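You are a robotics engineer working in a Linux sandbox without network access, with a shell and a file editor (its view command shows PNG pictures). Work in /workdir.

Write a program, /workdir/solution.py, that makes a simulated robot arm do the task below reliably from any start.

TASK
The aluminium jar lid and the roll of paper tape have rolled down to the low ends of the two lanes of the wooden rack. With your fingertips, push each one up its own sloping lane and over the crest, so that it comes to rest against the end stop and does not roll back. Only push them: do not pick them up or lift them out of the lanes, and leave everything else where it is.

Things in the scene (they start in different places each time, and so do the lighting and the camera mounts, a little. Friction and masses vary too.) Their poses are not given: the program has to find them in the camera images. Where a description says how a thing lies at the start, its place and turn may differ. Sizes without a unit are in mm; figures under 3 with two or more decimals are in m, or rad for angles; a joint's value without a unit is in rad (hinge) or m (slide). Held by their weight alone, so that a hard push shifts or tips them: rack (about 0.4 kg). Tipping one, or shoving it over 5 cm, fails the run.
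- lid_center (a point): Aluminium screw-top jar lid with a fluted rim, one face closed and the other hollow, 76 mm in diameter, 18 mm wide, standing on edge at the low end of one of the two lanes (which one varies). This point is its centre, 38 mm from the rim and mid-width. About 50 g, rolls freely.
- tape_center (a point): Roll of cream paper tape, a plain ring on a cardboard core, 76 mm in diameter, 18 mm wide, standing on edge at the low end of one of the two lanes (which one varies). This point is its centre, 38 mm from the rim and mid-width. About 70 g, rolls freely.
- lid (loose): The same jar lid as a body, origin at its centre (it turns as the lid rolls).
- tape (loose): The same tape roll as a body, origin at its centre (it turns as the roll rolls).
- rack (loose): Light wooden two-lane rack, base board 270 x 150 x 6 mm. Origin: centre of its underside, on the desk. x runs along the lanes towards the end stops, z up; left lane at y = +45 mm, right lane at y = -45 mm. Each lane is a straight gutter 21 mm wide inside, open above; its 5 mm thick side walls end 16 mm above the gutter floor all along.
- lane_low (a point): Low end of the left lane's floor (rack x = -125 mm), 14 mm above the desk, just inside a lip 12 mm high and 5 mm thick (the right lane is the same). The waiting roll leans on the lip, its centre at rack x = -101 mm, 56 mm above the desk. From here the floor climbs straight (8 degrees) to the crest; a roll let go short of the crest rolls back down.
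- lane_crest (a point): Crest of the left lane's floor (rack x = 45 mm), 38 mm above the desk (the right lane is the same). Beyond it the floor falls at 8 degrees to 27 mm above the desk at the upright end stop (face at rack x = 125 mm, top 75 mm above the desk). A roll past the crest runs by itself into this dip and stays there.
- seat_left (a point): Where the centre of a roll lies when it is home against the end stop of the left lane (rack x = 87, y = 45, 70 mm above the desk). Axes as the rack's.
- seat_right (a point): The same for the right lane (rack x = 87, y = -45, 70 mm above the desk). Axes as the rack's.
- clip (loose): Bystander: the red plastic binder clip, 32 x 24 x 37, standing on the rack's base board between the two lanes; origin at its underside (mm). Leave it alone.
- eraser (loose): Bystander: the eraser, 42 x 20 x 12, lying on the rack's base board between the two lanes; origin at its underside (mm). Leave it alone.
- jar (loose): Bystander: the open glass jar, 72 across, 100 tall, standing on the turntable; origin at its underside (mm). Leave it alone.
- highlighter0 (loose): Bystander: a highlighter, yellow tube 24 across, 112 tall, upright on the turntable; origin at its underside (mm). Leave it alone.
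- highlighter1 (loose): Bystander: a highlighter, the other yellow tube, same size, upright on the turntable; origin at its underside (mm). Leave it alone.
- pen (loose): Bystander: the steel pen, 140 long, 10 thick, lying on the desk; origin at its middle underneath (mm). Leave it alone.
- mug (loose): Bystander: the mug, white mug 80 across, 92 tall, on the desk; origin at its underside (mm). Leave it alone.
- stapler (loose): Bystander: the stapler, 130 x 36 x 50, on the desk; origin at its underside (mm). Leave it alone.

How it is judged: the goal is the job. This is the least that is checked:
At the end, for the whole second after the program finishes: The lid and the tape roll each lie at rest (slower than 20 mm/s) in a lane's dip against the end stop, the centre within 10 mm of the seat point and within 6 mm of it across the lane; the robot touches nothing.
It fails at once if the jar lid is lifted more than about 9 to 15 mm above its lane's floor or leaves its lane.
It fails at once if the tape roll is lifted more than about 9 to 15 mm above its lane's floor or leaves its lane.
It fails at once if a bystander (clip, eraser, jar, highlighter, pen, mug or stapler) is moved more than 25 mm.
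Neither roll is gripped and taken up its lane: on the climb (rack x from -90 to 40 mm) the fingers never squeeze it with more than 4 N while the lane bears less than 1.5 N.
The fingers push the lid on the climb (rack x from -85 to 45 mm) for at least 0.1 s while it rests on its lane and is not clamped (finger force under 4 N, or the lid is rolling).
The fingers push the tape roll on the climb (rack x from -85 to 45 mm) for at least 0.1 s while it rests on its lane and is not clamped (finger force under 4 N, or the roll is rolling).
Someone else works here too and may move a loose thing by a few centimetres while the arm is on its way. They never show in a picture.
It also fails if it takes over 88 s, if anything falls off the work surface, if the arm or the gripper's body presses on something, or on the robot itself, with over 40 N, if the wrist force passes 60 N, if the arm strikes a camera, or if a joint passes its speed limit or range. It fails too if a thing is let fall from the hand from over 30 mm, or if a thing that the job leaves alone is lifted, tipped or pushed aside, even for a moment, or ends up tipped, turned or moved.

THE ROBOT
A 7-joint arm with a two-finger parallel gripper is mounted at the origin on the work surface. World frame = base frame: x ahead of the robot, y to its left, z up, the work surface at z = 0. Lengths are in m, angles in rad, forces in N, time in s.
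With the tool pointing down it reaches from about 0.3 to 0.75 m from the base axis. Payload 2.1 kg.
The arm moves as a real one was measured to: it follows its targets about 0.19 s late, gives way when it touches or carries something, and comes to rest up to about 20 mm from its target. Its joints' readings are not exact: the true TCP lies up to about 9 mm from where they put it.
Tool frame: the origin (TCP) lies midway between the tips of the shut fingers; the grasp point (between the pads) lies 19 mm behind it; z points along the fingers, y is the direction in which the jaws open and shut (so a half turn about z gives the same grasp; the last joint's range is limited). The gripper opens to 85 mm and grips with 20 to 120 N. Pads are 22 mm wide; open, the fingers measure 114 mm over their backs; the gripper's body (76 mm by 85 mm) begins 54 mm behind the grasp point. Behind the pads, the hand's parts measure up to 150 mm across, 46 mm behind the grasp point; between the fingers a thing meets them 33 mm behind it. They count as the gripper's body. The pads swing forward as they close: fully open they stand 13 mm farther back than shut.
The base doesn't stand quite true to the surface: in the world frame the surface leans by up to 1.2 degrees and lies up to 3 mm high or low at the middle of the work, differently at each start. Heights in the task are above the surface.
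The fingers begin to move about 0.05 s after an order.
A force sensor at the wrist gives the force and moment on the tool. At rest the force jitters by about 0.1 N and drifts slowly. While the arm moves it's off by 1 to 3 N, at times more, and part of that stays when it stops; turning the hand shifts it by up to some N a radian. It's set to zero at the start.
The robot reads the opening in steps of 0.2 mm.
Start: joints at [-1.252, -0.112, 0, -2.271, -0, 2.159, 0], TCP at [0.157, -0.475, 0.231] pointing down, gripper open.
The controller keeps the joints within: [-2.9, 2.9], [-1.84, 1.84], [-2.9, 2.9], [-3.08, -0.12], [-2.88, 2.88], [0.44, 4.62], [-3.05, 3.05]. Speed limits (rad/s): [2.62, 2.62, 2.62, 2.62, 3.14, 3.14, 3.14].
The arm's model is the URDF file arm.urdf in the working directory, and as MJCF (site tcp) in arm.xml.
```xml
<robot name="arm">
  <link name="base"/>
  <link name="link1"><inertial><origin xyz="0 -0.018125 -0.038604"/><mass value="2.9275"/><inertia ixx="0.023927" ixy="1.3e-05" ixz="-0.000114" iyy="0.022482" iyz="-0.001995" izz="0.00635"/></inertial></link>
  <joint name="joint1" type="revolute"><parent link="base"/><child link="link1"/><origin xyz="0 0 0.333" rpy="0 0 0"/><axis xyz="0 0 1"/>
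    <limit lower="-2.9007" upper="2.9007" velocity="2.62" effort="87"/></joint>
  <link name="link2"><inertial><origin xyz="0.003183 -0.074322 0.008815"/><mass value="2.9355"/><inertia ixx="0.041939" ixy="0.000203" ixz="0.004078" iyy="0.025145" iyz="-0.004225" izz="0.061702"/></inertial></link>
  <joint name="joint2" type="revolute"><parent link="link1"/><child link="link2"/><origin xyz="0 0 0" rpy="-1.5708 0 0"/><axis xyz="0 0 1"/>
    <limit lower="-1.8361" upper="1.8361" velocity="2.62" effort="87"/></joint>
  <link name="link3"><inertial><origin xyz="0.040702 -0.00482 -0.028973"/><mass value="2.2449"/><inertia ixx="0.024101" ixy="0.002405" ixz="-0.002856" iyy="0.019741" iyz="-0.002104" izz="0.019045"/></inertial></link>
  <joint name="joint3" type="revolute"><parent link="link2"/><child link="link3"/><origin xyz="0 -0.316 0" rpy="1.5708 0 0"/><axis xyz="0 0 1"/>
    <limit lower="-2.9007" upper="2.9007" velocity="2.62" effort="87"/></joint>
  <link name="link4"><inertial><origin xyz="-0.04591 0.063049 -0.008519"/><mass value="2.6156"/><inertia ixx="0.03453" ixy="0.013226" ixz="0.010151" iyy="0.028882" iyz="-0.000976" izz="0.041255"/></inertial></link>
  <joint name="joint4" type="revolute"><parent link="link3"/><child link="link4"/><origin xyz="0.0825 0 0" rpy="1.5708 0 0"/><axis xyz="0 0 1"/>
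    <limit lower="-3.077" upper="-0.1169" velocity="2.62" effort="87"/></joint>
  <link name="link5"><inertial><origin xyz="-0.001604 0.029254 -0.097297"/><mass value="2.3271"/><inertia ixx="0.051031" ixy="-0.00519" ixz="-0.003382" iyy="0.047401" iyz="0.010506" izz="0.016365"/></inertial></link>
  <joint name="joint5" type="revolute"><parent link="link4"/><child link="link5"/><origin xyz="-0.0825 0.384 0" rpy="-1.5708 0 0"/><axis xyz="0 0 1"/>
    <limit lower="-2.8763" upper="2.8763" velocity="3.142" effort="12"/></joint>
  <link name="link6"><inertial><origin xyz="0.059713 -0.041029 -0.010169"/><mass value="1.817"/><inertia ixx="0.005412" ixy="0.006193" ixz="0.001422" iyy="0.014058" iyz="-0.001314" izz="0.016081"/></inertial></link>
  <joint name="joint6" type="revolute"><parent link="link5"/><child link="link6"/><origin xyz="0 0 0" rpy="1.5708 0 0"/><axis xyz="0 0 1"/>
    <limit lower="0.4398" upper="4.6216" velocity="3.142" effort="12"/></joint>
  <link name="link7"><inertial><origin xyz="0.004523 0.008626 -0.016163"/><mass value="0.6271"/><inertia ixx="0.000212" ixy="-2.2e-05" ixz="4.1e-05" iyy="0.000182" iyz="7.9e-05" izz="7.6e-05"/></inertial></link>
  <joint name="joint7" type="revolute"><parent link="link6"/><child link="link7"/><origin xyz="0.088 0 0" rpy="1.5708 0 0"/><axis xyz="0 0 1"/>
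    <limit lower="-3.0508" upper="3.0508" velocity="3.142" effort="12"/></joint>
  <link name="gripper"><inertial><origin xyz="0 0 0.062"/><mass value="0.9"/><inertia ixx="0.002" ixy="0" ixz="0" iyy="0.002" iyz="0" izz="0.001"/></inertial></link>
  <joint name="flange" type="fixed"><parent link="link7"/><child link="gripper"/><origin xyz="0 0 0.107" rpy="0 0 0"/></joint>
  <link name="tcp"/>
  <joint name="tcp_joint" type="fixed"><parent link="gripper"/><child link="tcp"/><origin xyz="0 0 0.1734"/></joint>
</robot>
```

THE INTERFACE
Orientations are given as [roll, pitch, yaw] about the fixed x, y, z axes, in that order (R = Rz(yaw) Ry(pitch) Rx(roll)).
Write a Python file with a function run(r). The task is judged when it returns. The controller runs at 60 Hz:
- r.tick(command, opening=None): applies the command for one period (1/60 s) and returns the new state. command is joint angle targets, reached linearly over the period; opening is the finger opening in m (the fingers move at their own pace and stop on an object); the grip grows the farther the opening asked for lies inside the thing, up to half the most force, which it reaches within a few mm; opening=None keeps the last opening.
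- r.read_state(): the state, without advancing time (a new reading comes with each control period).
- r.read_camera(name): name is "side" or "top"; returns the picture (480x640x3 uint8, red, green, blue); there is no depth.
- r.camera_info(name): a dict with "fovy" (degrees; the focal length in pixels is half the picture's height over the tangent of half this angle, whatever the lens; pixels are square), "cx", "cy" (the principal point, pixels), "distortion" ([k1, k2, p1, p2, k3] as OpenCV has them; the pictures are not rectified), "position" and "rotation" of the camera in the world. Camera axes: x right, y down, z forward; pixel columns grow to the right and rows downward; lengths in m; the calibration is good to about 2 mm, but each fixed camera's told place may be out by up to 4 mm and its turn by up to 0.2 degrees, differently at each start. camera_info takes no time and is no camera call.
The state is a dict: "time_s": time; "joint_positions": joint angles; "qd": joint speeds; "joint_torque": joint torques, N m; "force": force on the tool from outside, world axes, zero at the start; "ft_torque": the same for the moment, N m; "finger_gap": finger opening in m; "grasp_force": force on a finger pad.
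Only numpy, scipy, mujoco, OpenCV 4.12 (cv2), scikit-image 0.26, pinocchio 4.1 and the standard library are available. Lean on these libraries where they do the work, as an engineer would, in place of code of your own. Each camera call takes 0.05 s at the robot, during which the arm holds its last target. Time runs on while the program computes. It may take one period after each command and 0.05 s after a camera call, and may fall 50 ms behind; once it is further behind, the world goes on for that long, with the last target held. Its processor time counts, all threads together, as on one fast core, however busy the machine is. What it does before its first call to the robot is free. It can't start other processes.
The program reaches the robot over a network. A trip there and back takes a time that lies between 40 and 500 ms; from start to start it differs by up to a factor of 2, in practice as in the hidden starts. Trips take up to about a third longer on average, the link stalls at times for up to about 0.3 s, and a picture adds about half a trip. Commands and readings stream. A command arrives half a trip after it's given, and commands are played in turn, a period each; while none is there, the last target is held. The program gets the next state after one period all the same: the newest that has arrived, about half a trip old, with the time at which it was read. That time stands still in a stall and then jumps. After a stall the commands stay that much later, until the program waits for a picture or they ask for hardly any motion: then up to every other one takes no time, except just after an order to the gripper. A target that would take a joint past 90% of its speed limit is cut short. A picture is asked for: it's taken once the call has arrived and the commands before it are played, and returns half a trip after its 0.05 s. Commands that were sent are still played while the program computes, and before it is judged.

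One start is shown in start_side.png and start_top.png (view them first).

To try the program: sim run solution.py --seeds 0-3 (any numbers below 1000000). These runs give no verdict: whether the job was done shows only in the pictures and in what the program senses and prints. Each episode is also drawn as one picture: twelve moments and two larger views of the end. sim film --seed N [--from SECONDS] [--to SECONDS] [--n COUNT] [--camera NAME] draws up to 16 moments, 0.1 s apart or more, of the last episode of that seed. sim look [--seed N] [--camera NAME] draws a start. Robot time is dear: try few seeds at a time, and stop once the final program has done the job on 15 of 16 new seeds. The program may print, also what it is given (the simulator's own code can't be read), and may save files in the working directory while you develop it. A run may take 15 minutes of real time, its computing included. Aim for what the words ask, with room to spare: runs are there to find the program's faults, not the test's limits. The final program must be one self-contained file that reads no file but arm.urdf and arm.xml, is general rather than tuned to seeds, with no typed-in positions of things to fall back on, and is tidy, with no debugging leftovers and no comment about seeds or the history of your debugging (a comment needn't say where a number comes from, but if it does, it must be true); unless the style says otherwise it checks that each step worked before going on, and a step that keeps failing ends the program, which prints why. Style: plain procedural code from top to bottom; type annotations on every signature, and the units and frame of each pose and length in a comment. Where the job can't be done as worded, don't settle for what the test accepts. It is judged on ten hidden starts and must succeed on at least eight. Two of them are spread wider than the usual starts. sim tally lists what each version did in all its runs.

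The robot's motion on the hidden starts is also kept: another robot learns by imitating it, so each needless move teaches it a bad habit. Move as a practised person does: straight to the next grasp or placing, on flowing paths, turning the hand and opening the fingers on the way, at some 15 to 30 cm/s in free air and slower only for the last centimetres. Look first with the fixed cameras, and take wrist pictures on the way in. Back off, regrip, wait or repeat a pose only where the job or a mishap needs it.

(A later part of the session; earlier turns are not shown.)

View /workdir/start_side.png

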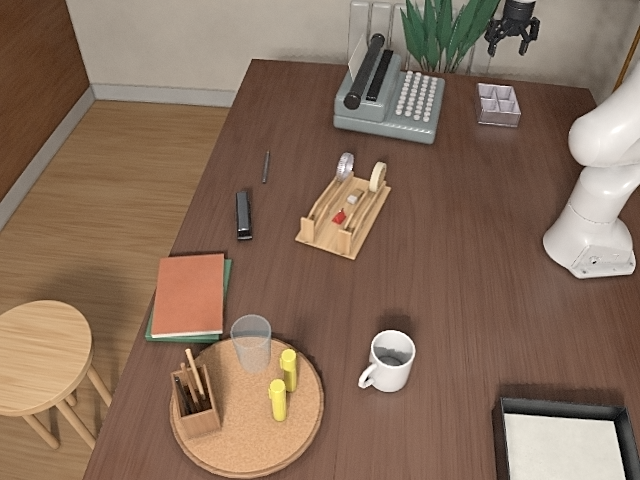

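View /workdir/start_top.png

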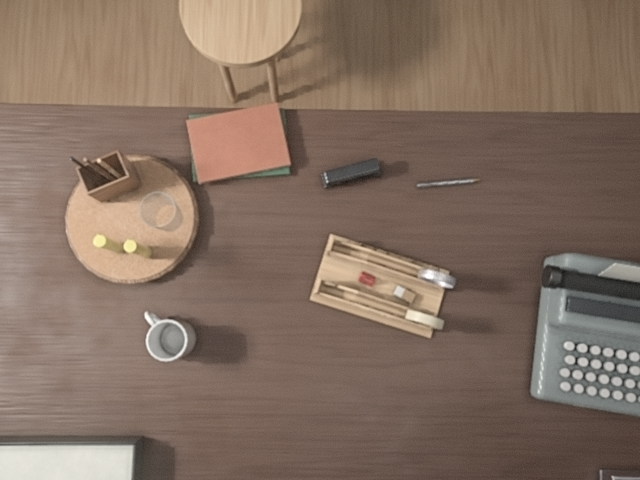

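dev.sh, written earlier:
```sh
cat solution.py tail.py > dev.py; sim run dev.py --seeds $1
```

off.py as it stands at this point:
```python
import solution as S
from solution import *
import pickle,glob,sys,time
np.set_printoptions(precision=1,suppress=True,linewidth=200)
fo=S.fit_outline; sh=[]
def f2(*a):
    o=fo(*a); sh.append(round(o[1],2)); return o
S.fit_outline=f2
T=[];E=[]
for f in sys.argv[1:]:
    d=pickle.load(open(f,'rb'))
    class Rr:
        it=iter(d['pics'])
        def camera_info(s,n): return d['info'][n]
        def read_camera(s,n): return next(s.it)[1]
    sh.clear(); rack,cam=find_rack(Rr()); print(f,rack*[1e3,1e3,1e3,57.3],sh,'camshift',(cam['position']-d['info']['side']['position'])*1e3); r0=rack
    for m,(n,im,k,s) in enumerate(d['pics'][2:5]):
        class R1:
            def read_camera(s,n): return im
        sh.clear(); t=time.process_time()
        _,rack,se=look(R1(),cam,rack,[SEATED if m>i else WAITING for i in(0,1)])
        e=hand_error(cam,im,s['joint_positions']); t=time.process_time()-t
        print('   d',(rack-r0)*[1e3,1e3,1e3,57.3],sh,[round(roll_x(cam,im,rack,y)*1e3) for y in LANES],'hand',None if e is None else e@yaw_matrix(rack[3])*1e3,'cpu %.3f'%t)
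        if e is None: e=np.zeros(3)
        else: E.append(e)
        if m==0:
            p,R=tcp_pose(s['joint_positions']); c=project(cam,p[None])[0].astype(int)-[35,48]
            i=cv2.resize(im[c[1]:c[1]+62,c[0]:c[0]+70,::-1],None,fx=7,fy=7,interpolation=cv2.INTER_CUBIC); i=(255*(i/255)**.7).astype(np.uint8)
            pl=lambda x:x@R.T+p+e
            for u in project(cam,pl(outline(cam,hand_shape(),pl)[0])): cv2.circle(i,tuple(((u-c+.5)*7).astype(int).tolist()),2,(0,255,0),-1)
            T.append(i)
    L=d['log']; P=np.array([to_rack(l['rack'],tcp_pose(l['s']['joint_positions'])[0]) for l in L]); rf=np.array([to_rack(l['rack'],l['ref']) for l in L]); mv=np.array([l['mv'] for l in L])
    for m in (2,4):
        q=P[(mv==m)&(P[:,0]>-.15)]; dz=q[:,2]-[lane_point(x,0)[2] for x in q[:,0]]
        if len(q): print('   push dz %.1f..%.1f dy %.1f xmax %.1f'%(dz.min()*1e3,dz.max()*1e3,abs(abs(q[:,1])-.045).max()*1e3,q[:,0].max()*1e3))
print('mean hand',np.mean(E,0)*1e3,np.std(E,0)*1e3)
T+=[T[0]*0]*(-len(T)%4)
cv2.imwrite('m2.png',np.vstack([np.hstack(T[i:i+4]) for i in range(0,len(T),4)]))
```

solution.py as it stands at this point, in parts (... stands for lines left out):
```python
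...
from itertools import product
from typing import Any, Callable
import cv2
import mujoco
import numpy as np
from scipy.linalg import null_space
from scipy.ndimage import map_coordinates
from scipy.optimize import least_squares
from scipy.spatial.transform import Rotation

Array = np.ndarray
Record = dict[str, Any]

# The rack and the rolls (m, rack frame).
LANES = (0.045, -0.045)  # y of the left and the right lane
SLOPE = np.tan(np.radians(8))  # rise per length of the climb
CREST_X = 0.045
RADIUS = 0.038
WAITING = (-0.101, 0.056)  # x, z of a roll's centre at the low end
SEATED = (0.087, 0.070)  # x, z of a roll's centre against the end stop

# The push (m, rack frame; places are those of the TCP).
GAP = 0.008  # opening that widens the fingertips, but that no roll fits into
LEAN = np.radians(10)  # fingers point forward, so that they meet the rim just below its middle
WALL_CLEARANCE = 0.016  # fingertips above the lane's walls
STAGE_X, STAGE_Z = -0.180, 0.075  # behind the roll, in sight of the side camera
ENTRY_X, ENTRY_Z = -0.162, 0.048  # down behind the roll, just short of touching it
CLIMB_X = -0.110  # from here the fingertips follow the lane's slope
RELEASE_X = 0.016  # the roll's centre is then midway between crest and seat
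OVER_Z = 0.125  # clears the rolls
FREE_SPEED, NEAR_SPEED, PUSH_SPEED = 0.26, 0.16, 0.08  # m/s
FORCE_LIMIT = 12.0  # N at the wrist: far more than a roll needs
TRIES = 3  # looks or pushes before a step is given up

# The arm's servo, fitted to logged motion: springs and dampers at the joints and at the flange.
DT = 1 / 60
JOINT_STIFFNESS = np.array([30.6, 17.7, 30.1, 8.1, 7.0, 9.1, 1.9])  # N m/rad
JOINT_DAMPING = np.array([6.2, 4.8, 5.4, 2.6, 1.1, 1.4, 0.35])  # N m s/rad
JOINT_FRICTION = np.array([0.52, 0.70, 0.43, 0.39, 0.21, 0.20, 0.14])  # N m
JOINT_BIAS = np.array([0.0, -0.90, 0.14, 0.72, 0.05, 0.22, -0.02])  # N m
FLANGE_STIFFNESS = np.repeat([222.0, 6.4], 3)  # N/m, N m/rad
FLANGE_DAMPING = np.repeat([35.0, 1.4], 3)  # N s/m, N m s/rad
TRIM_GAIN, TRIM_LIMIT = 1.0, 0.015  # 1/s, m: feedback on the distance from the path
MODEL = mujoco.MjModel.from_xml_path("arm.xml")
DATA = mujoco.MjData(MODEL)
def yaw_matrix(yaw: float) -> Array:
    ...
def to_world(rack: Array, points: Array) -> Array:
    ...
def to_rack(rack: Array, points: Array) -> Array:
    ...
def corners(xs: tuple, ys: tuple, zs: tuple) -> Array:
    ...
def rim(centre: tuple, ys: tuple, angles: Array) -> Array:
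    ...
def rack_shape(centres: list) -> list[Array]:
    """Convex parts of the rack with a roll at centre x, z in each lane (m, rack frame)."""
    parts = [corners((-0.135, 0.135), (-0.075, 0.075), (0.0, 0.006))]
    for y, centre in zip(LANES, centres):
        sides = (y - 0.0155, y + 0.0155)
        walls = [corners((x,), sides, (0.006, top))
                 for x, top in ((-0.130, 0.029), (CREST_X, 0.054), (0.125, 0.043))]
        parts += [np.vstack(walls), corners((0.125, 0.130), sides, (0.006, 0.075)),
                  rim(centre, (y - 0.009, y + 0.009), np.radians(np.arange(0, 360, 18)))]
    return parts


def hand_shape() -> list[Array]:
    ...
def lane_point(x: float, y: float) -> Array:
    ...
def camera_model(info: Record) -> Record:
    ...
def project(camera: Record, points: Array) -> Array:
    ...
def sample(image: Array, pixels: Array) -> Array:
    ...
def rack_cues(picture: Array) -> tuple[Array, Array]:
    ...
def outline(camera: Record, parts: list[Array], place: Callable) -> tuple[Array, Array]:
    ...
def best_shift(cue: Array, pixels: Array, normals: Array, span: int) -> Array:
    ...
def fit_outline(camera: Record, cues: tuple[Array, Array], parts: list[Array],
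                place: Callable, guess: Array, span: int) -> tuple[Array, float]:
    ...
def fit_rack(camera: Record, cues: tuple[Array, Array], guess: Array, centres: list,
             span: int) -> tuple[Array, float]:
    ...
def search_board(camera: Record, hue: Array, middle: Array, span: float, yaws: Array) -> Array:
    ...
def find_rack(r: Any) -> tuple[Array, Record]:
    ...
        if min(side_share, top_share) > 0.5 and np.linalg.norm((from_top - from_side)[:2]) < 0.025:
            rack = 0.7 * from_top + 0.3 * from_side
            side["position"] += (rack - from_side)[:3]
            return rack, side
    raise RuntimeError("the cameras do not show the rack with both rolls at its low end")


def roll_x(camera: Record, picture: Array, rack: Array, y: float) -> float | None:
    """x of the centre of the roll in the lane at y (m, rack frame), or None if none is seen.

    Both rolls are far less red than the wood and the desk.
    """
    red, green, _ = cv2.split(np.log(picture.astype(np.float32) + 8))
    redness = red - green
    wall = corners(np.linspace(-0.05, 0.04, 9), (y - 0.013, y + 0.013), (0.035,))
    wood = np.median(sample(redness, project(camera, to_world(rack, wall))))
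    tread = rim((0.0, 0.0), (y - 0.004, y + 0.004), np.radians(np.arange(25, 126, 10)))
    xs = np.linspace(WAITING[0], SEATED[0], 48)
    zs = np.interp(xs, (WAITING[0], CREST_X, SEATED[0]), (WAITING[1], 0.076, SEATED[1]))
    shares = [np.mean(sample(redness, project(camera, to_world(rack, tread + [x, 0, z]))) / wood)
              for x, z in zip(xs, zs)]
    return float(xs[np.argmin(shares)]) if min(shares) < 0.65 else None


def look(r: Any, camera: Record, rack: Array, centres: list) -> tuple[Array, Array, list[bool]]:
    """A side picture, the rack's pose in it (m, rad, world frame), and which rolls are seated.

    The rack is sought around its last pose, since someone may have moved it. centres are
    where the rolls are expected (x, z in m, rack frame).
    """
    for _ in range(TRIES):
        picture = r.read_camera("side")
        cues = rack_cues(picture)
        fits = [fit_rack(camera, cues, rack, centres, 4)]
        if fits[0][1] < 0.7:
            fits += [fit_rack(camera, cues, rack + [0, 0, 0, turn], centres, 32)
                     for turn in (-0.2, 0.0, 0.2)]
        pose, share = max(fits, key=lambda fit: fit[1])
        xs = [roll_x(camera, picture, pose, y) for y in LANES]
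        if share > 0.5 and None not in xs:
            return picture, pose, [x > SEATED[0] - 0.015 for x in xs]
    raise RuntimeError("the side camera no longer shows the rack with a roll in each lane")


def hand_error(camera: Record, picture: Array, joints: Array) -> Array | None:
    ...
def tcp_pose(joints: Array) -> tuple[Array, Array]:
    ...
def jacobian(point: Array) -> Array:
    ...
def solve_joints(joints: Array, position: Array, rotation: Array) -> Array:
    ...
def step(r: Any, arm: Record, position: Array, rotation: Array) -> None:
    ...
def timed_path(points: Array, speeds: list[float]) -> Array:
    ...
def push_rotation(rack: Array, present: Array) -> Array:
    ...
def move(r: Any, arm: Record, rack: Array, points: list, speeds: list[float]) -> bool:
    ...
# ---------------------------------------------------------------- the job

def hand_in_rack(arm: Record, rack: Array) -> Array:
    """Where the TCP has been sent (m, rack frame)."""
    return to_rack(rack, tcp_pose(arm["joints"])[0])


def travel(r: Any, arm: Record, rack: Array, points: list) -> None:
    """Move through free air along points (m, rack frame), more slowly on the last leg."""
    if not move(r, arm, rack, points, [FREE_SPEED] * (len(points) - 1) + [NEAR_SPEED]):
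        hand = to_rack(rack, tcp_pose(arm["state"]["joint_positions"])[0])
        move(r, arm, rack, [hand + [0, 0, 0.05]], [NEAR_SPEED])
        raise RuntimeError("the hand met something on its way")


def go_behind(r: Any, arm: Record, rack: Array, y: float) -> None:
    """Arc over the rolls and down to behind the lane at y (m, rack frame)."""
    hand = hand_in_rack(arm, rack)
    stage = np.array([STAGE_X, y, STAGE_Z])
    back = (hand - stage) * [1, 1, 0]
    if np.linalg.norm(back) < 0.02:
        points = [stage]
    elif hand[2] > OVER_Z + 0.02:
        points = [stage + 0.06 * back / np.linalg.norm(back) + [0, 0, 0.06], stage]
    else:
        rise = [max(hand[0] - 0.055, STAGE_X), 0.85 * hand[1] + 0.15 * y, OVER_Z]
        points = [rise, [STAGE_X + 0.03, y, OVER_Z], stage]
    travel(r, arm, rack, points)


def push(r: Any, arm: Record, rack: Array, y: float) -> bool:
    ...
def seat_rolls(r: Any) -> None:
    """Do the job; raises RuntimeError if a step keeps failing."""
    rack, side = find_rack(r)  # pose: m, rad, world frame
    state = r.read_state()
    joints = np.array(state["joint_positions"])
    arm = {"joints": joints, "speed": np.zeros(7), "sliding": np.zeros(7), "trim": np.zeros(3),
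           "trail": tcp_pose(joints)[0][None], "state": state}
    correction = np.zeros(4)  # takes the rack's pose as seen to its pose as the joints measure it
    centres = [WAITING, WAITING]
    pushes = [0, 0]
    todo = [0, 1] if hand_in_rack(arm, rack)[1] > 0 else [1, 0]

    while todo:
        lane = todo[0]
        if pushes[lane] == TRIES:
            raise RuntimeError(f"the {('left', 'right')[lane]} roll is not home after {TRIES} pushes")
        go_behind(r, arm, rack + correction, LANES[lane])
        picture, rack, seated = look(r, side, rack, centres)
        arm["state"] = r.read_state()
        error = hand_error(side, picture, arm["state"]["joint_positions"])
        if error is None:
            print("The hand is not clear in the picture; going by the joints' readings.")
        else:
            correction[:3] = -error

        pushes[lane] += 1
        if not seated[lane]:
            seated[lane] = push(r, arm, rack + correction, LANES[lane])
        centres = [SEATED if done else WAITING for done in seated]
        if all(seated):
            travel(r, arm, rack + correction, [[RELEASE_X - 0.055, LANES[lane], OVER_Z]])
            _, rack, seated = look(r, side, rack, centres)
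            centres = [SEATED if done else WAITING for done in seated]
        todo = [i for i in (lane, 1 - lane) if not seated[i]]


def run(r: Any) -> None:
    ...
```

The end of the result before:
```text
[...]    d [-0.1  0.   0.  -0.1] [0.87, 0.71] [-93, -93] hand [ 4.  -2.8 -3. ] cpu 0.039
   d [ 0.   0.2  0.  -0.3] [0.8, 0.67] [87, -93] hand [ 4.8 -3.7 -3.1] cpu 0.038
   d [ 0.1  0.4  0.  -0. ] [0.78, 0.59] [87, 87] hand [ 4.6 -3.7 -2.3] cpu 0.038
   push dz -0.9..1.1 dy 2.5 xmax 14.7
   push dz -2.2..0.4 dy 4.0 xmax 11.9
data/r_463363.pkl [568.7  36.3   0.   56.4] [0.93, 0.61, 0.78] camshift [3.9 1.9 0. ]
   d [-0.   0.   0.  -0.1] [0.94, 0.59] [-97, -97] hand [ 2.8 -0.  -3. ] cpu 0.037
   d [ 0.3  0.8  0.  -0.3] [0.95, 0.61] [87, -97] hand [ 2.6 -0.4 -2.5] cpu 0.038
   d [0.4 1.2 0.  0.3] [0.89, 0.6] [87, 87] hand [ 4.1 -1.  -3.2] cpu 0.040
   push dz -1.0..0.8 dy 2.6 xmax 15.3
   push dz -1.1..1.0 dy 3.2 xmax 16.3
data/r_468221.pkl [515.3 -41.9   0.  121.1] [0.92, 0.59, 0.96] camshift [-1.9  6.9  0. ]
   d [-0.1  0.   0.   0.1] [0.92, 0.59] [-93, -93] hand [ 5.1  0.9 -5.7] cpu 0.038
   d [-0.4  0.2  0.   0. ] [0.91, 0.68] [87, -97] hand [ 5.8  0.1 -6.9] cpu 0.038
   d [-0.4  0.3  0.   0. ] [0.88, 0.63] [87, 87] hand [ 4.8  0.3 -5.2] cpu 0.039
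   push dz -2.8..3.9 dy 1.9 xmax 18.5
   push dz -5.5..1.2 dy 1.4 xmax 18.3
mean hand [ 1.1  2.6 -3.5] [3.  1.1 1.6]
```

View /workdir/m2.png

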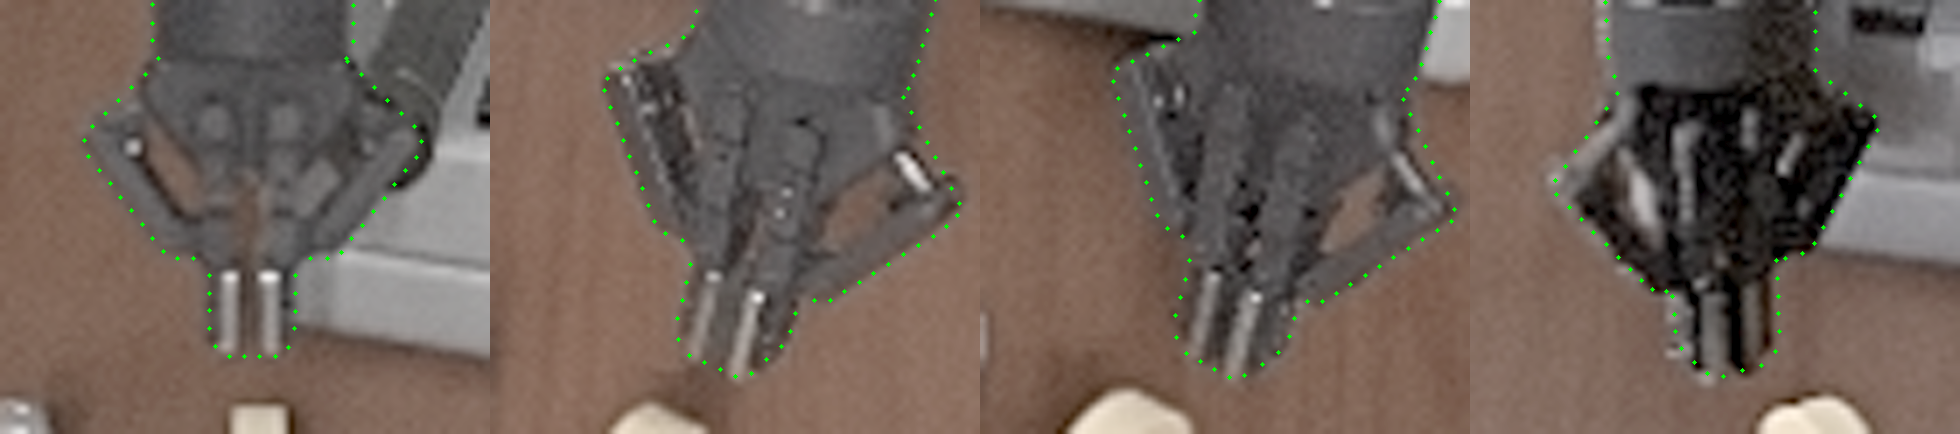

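```bash
cd /workdir; sed -i 's/np.arange(25, 126, 10)/np.arange(20, 101, 10)/' solution.py; mkdir -p old; mv data/r_* old/; sh dev.sh 8-15 | grep -v drawn;  OMP_NUM_THREADS=1 python off.py $(ls -tr data/r_*)
```

View /workdir/m2.png

```text
seed 8: ran (15.67 s, 0.15 s of it while the program computed)
  peaks (forces smoothed over 0.04 s; joint_speed as a share of its limit): {'wrist_N': 2.41, 'joint_speed': 0.49}
  printed:
    Both rolls lie against their end stops.
    data/r_487358.pkl
seed 9: ran (14.91 s, 0.15 s of it while the program computed)
  peaks (forces smoothed over 0.04 s; joint_speed as a share of its limit): {'wrist_N': 2.51, 'joint_speed': 0.38}
  printed:
    Both rolls lie against their end stops.
    data/r_472500.pkl
seed 10: ran (15.43 s, 0.1 s of it while the program computed)
  peaks (forces smoothed over 0.04 s; joint_speed as a share of its limit): {'wrist_N': 2.5, 'joint_speed': 0.27}
  printed:
    Both rolls lie against their end stops.
    data/r_500340.pkl
seed 11: ran (15.06 s, 0.1 s of it while the program computed)
  peaks (forces smoothed over 0.04 s; joint_speed as a share of its limit): {'wrist_N': 2.49, 'joint_speed': 0.29}
  printed:
    Both rolls lie against their end stops.
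    data/r_445355.pkl
seed 12: ran (15.12 s, 0.08 s of it while the program computed)
  peaks (forces smoothed over 0.04 s; joint_speed as a share of its limit): {'wrist_N': 2.37, 'joint_speed': 0.34}
  printed:
    Both rolls lie against their end stops.
    data/r_451522.pkl
seed 13: ran (15.5 s, 0.16 s of it while the program computed)
  peaks (forces smoothed over 0.04 s; joint_speed as a share of its limit): {'wrist_N': 2.47, 'joint_speed': 0.25}
  printed:
    Both rolls lie against their end stops.
    data/r_495495.pkl
seed 14: ran (27.23 s, 0.17 s of it while the program computed)
  peaks (forces smoothed over 0.04 s; joint_speed as a share of its limit): {'wrist_N': 2.5, 'joint_speed': 0.48}
  printed:
    Stopped: the right roll is not home after 3 pushes.
    data/r_467061.pkl
seed 15: ran (15.33 s, 0.09 s of it while the program computed)
  peaks (forces smoothed over 0.04 s; joint_speed as a share of its limit): {'wrist_N': 2.36, 'joint_speed': 0.41}
  printed:
    Both rolls lie against their end stops.
    data/r_448809.pkl
8 run
data/r_472500.pkl [529.6  22.8   0.  109.1] [0.84, 0.59, 0.97] camshift [ 1.8 -3.4  0. ]
   d [-0.2 -0.2  0.   0.4] [0.83, 0.65] [-97, -97] hand [ 2.8 -6.  -6.1] cpu 0.042
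   d [-0.1  0.2  0.   0.4] [0.89, 0.63] [83, -97] hand [ 4.2 -4.9 -6.9] cpu 0.041
   d [-0.4  0.6  0.   0.2] [0.87, 0.67] [87, 87] hand [ 3.1 -4.8 -5.3] cpu 0.040
   push dz 0.5..4.3 dy 1.3 xmax 16.3
   push dz -1.8..2.4 dy 2.6 xmax 17.0
data/r_500340.pkl [587.3  12.3   0.   65.7] [0.96, 0.61, 0.91] camshift [ 0.6 -2.4  0. ]
   d [-0.   0.   0.   0.1] [0.96, 0.61] [-101, -101] hand [ 1.8  1.3 -2.6] cpu 0.041
   d [ 0.2  0.6  0.  -0.1] [0.97, 0.64] [83, -101] hand [ 2.6  1.2 -3.6] cpu 0.039
   d [0.1 0.5 0.  0.1] [0.93, 0.73] [83, 83] hand [ 2.9  1.3 -3.8] cpu 0.040
   push dz -0.5..3.5 dy 0.8 xmax 6.3
   push dz -0.3..2.4 dy 1.5 xmax 16.1
data/r_445355.pkl [567.1 -45.5   0.   57.6] [0.97, 0.61, 0.9] camshift [-5.2  0.7  0. ]
   d [-0.1 -0.2  0.  -0.2] [0.95, 0.66] [-101, -101] hand [-1.   2.3 -0.3] cpu 0.039
   d [ 0.2  0.2  0.  -0.2] [0.99, 0.69] [75, -101] hand [-0.2  2.1 -1.3] cpu 0.037
   d [ 0.5  0.4  0.  -0. ] [0.98, 0.71] [75, 87] hand [-0.6  2.1 -1. ] cpu 0.036
   push dz -0.7..5.2 dy 1.8 xmax 14.1
   push dz -0.8..4.4 dy 1.7 xmax 15.9
data/r_487358.pkl [608.2  13.7   0.  109.7] [0.91, 0.68, 0.96] camshift [1.7 3.9 0. ]
   d [ 0.  -0.1  0.   0.2] [0.92, 0.69] [-101, -101] hand [ 1.9 -0.4 -2.5] cpu 0.034
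   d [-0.2  0.2  0.   0.1] [0.92, 0.71] [87, -101] hand [ 2.6  0.2 -3.2] cpu 0.035
   d [-0.2  0.7  0.   0.2] [0.94, 0.73] [87, 87] hand [ 2.1  0.1 -2.4] cpu 0.036
   push dz -0.1..3.4 dy 1.1 xmax 17.7
   push dz -1.8..3.0 dy 2.3 xmax 6.2
data/r_451522.pkl [550.9 145.7   0.   67.9] [0.95, 0.63, 0.93] camshift [-0.7  1.2  0. ]
   d [ 0.  -0.   0.   0.2] [0.94, 0.65] [-101, -101] hand [ 1.5 -0.3 -1.5] cpu 0.038
   d [ 0.1  0.5  0.  -0. ] [0.96, 0.56] [83, -101] hand [ 1.7 -0.6 -1.5] cpu 0.038
   d [0.3 0.7 0.  0.4] [0.93, 0.57] [87, 83] hand [ 2.6 -0.1 -2.4] cpu 0.039
   push dz -1.1..5.1 dy 1.2 xmax 14.5
   push dz -1.0..5.2 dy 2.2 xmax 17.7
data/r_495495.pkl [600.6  94.4   0.   73.5] [0.92, 0.61, 0.87] camshift [3.1 1.9 0. ]
   d [ 0.1 -0.   0.   0.1] [0.9, 0.68] [-97, -101] hand [ 1.7  0.1 -1.9] cpu 0.038
   d [ 0.1  0.6  0.  -0.1] [0.93, 0.74] [83, -101] hand [ 2.3 -0.2 -2.5] cpu 0.041
   d [0.1 1.  0.  0.1] [0.94, 0.66] [83, 87] hand [ 2.  -0.4 -1.8] cpu 0.040
   push dz -1.2..4.7 dy 1.1 xmax 11.4
   push dz -0.7..2.9 dy 1.9 xmax 16.5
data/r_448809.pkl [541.8 138.3   0.   58.6] [0.85, 0.58, 0.95] camshift [ 1.9 -0.2  0. ]
   d [-0.1 -0.1  0.  -0.2] [0.84, 0.58] [-101, -101] hand [-0.7  4.1 -1.2] cpu 0.040
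   d [ 0.   0.2  0.  -0.3] [0.87, 0.58] [79, -101] hand [ 0.2  3.3 -2. ] cpu 0.040
   d [ 0.8  0.6  0.  -0.1] [0.82, 0.57] [75, 83] hand [-0.   3.  -1.8] cpu 0.041
   push dz -2.0..5.1 dy 1.4 xmax 3.2
   push dz -1.4..4.3 dy 3.2 xmax 19.2
data/r_467061.pkl [ 523.8 -122.9    0.   114.7] [0.87, 0.54, 0.93] camshift [-2.1  3.5  0. ]
   d [-0.2 -0.1  0.   0. ] [0.86, 0.63] [-97, -101] hand [ 2.5 -0.4 -3.7] cpu 0.036
   d [-0.3  0.3  0.   0.1] [0.93, 0.69] [87, -101] hand [ 3.1 -1.  -4.8] cpu 0.038
   d [-0.6  1.   0.   0. ] [0.93, 0.76] [87, 67] hand [ 2.2 -0.4 -3. ] cpu 0.039
   push dz 0.5..4.6 dy 0.9 xmax 17.1
   push dz -0.2..4.8 dy 0.8 xmax 18.0
mean hand [-0.1  2.3 -2.8] [2.  1.2 1.6]
```

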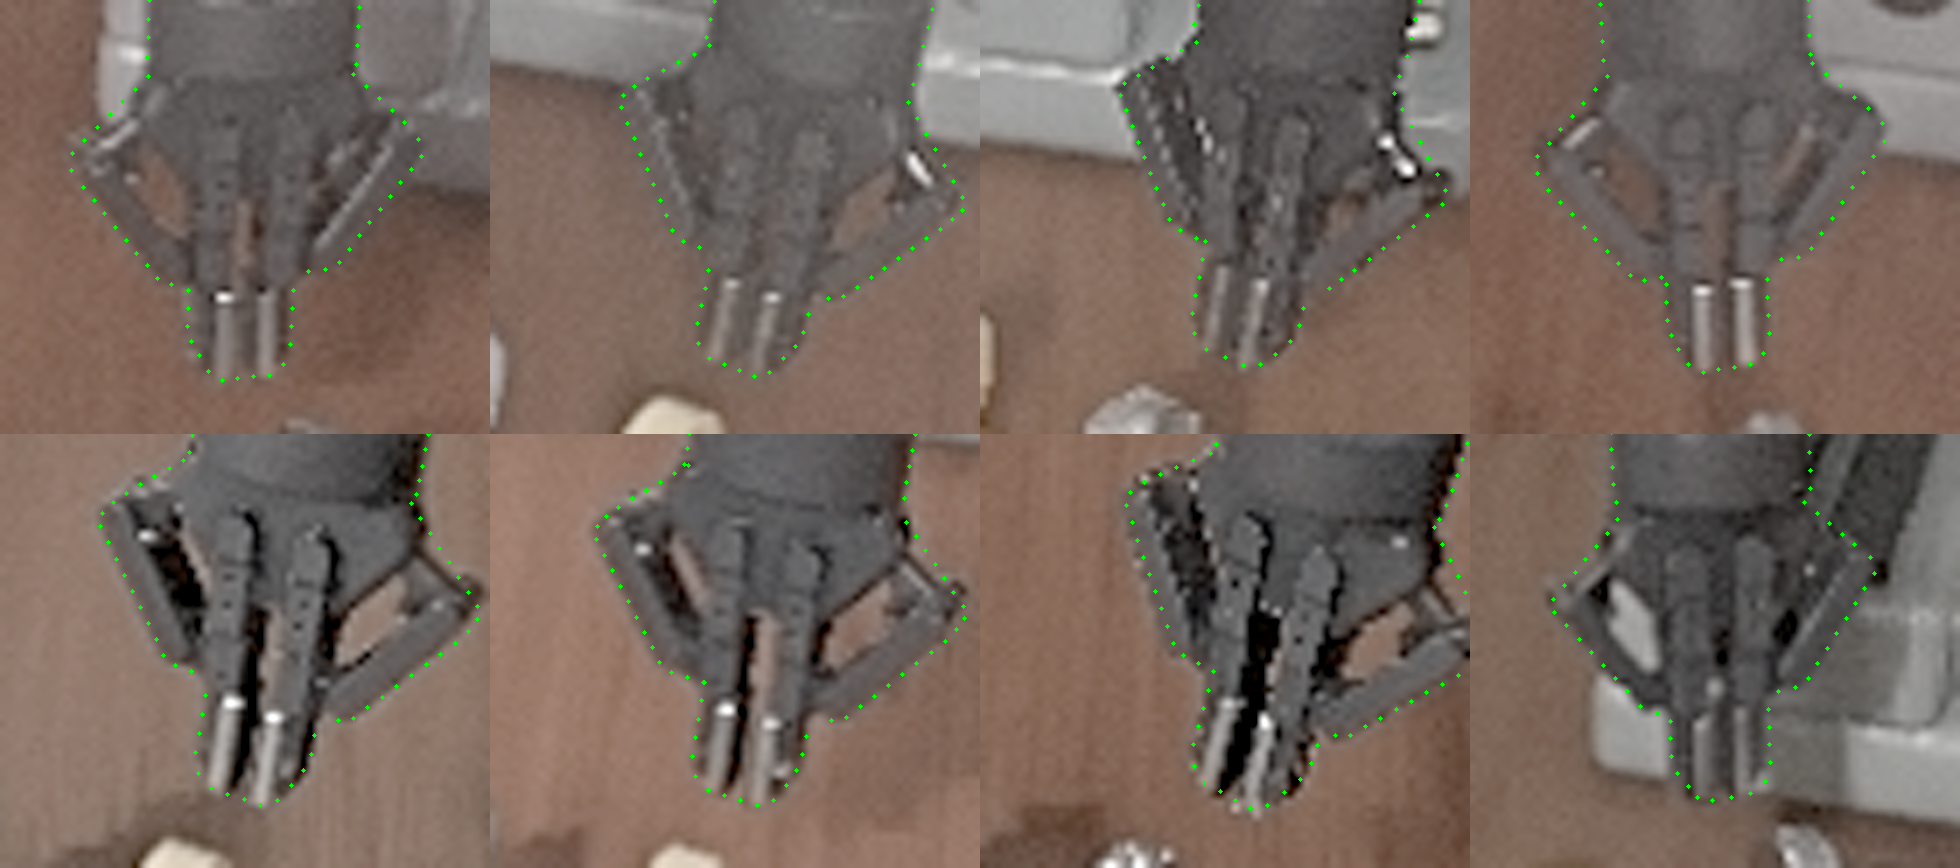

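```bash
cd /workdir; python - <<'E'
from solution import *
import pickle
T=[]
for f,ks in (('467061',(4,5,8)),('445355',(4,)),('448809',(4,)),('451522',(4,))):
  d=pickle.load(open('data/r_%s.pkl'%f,'rb'))
  class Rr:
        it=iter(d['pics'])
        def camera_info(s,n): return d['info'][n]
        def read_camera(s,n): return next(s.it)[1]
  rack,cam=find_rack(Rr())
  for k in ks:
    im=d['pics'][k][1]; c=project(cam,to_world(rack,[[.07,0,.06]]))[0].astype(int)-[45,40]
    i=cv2.resize(im[c[1]:c[1]+80,c[0]:c[0]+90,::-1],None,fx=7,fy=7,interpolation=cv2.INTER_CUBIC)
    for y in LANES:
      for u in project(cam,to_world(rack,rim(SEATED,(y-.009,y+.009),np.radians(np.arange(0,180,12))))): cv2.circle(i,tuple(((u-c+.5)*7).astype(int).tolist()),2,(0,255,0),-1)
    T.append(i)
cv2.imwrite('m2.png',np.vstack([np.hstack(T[:3]),np.hstack(T[3:])]))
E
ls -t pics | head -9
```

View /workdir/m2.png

```text
film_19_15.png
film_19_14.png
film_19_13.png
film_19_12.png
film_19_11.png
film_19_10.png
film_19_9.png
film_19_8.png
film_11_3.png
```

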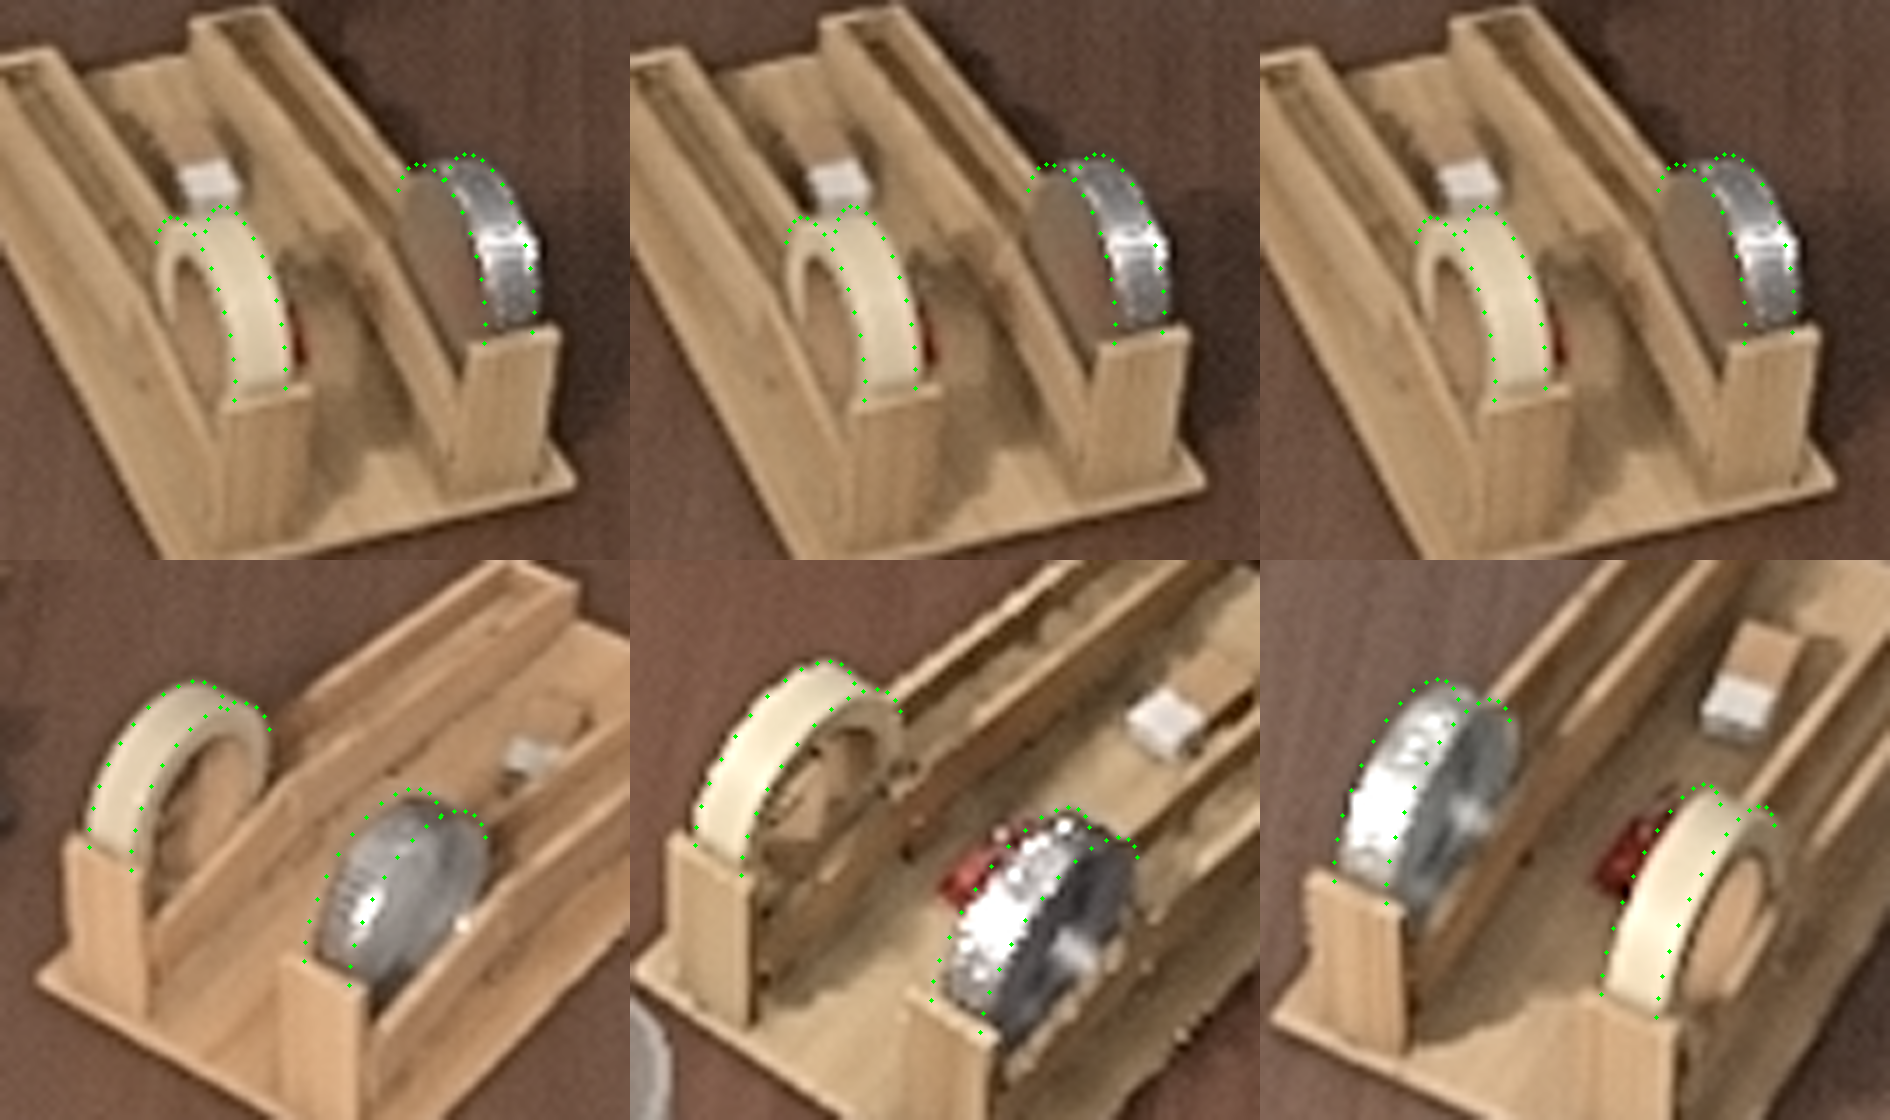

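```bash
cd /workdir; python - <<'E'
s=open('solution.py').read()
a=s.index('def roll_x'); b=s.index('def look')
s=s[:a]+'''def is_seated(camera: Record, picture: Array, rack: Array, y: float) -> bool | None:
    """Whether the roll in the lane at y (m, rack frame) is at the stop rather than the low end.

    None if it is at neither. Both rolls are far less red than the wood and the desk.
    """
    red, green, _ = cv2.split(np.log(picture.astype(np.float32) + 8))
    walls = corners(np.linspace(-0.05, 0.04, 9), (y - 0.013, y + 0.013), (0.035,))
    treads = [rim(centre, (y - 0.003, y + 0.003), np.radians(np.arange(30, 111, 10)))
              for centre in (WAITING, SEATED)]
    wood, low, home = (np.median(sample(red - green, project(camera, to_world(rack, points))))
                       for points in [walls] + treads)
    return bool(home < low) if min(home, low) < 0.65 * wood else None


'''+s[b:]
s=s.replace('''        xs = [roll_x(camera, picture, pose, y) for y in LANES]
        if share > 0.5 and None not in xs:
            return picture, pose, [x > SEATED[0] - 0.015 for x in xs]
    raise RuntimeError("the side camera no longer shows the rack with a roll in each lane")''','''        seated = [is_seated(camera, picture, pose, y) for y in LANES]
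        if share > 0.5 and None not in seated:
            return picture, pose, seated
    raise RuntimeError("the side camera does not show the rack with a roll at rest in each lane")''')
s=s.replace("CREST_X = 0.045\n","").replace("(CREST_X, 0.054)","(0.045, 0.054)")
open('solution.py','w').write(s)
E
sed -i 's/\[round(roll_x(cam,im,rack,y)\*1e3) for y in LANES\]/se/' off.py
cat > rob.py <<'E'
from solution import *
import pickle,glob,time
np.set_printoptions(precision=2,suppress=True,linewidth=200)
rng=np.random.default_rng(0); T=[]; pres=[];absent=[]; bad=0;n=0;cpu=[]
for f in glob.glob('data/r_*')+glob.glob('old/r_*'):
    d=pickle.load(open(f,'rb'))
    class Rr:
        it=iter(d['pics'])
        def camera_info(s,n): return d['info'][n]
        def read_camera(s,n): return next(s.it)[1]
    rack,cam=find_rack(Rr())
    T.append(cv2.resize(np.clip(cv2.absdiff(d['pics'][1][1],d['pics'][4][1]).astype(int)*3,0,255).astype(np.uint8),(480,360)))
    for m,(_,im,k,s) in enumerate(d['pics'][2:5]):
        class R1:
            def read_camera(s,n): return im
        cs=[SEATED if m>i else WAITING for i in(0,1)]
        l=np.log(im.astype(np.float32)+8); rg=l[...,0]-l[...,1]
        for y,c in zip(LANES,cs):
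            w=np.median(sample(rg,project(cam,to_world(rack,corners(np.linspace(-0.05, 0.04, 9), (y - 0.013, y + 0.013), (0.035,))))))
            for c2 in(WAITING,SEATED): (pres if c2==c else absent).append(np.median(sample(rg,project(cam,to_world(rack,rim(c2, (y - 0.003, y + 0.003), np.radians(np.arange(30, 111, 10)))))))/w)
        for _ in range(6):
            a=rng.uniform(0,7); e=np.r_[rng.uniform(.005,.06)*np.array([np.cos(a),np.sin(a)]),0,rng.uniform(-.3,.3)*rng.integers(2)]; n+=1; t=time.process_time()
            try:
                _,p,se=look(R1(),cam,rack+e,cs); cpu.append(time.process_time()-t)
                if np.linalg.norm((p-rack)[:2])>.003 or abs(p-rack)[3]>.015 or se!=[m>0,m>1]: bad+=1; print(f,m,e*1e3,(p-rack)*1e3,se)
            except RuntimeError: bad+=1; print(f,m,e*1e3,'lost')
print(bad,n,max(cpu),np.sort(pres)[-5:],np.sort(absent)[:5])
T=T[:12];cv2.imwrite('m2.png',np.vstack([np.hstack(T[i:i+4]) for i in range(0,len(T),4)]))
E
OMP_NUM_THREADS=1 python rob.py
```

View /workdir/m2.png

```text
data/r_448809.pkl 2 [-17.33 -39.54   0.     0.  ] [ 2.23  3.1   0.   -2.57] [True, True]
1 216 0.14525956199999968 [0.46 0.47 0.47 0.48 0.5 ] [0.64 0.73 0.78 0.79 0.86]
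```

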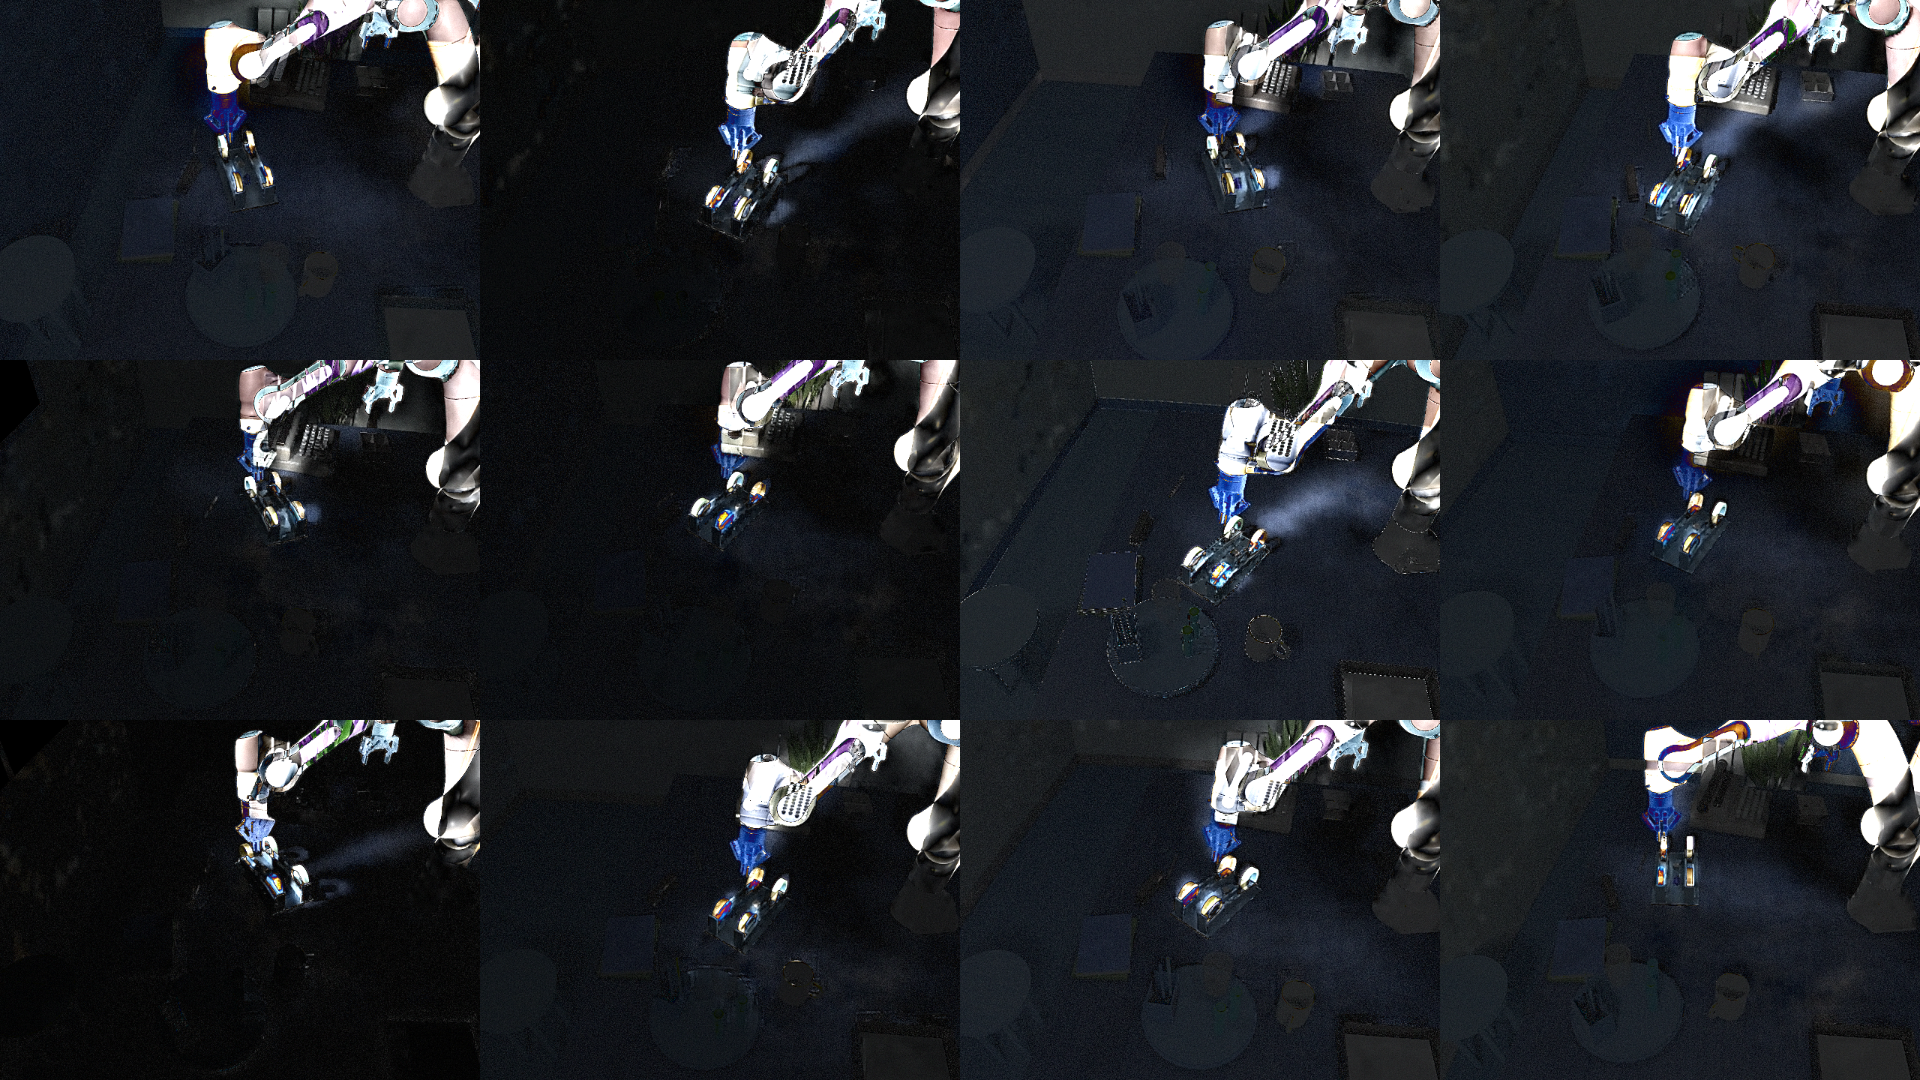

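```bash
cd /workdir; python - <<'E'
s=open('solution.py').read()
s=s.replace("[[RELEASE_X - 0.055, LANES[lane], OVER_Z]]","[[LEAVE_X, LANES[lane], LEAVE_Z]]")
s=s.replace("OVER_Z = 0.125  # clears the rolls\n","OVER_Z = 0.125  # clears the rolls\nLEAVE_X, LEAVE_Z = -0.060, 0.150  # from here the hand hides neither end of a lane\n")
s=s.replace('''def travel(r: Any, arm: Record, rack: Array, points: list) -> None:
    """Move through free air along points (m, rack frame), more slowly on the last leg."""
    if not move(r, arm, rack, points, [FREE_SPEED] * (len(points) - 1) + [NEAR_SPEED]):''','''def travel(r: Any, arm: Record, rack: Array, points: list, last_speed: float) -> None:
    """Move through free air along points (m, rack frame), the last leg at last_speed (m/s)."""
    if not move(r, arm, rack, points, [FREE_SPEED] * (len(points) - 1) + [last_speed]):''')
s=s.replace("travel(r, arm, rack, points)","travel(r, arm, rack, points, NEAR_SPEED)").replace("LEAVE_Z]])","LEAVE_Z]], FREE_SPEED)")
s=s.replace("elif hand[2] > OVER_Z + 0.02:","elif hand[2] > OVER_Z:")
open('solution.py','w').write(s)
E
sed -i 's/^print(bad/print(np.argsort(absent)[:5]%6);print(bad/; s/range(6):/range(0):/; s/max(cpu)/0/' rob.py; python rob.py
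mv data/r_* old/
cat > inj.py <<'E'

_find=find_rack; _push=push; _cnt=[0]
def find_rack(r):
    rack,side=_find(r); k=int(abs(rack[0])*1e4)%2
    e=np.r_[yaw_matrix(rack[3])@([.03,.025,0] if k else [-.02,-.035,0]),.12]
    print('first estimate wrong by',e); return rack+e,side
def push(r,arm,rack,y):
    global FORCE_LIMIT, RELEASE_X
    _cnt[0]+=1; print('push',_cnt[0],y,round(arm['state']['time_s'],1))
    if _cnt[0]==2:
        m=move
        def blocked(r,arm,rack,pts,sp):
            globals()['move']=m; m(r,arm,rack,pts[:-1]+[lane_point(-.05,y)],sp); return False
        globals()['move']=blocked
    return _push(r,arm,rack,y)
E
cat solution.py inj.py tail.py > dev.py; sim run dev.py --seeds 20-22
```

```text
[5 0 3 1 5]
0 0 0 [0.46 0.47 0.47 0.48 0.5 ] [0.64 0.73 0.78 0.79 0.86]
seed 20: ran (20.68 s, 0.29 s of it while the program computed)
  peaks (forces smoothed over 0.04 s; joint_speed as a share of its limit): {'wrist_N': 2.45, 'joint_speed': 0.3}
  printed:
    first estimate wrong by [ 0.03549476 -0.01910817  0.          0.12      ]
    push 1 0.045 3.8
    push 2 -0.045 9.3
    push 3 -0.045 14.9
    Both rolls lie against their end stops.
    data/r_464606.pkl
seed 21: ran (21.17 s, 0.17 s of it while the program computed)
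  peaks (forces smoothed over 0.04 s; joint_speed as a share of its limit): {'wrist_N': 2.51, 'joint_speed': 0.26}
  printed:
    first estimate wrong by [ 0.02140598 -0.03415822  0.          0.12      ]
    push 1 0.045 3.8
    push 2 -0.045 9.6
    push 3 -0.045 15.2
    Both rolls lie against their end stops.
    data/r_500392.pkl
seed 22: ran (21.62 s, 0.21 s of it while the program computed)
  peaks (forces smoothed over 0.04 s; joint_speed as a share of its limit): {'wrist_N': 2.44, 'joint_speed': 0.45}
  printed:
    first estimate wrong by [-0.03004289  0.02494844  0.          0.12      ]
    push 1 0.045 4.3
    push 2 -0.045 10.1
    push 3 -0.045 15.6
    Both rolls lie against their end stops.
    data/r_462446.pkl
seed 20 drawn, picture: /workdir/pics/film_22_20.png
seed 21 drawn, picture: /workdir/pics/film_22_21.png
seed 22 drawn, picture: /workdir/pics/film_22_22.png
3 run
```

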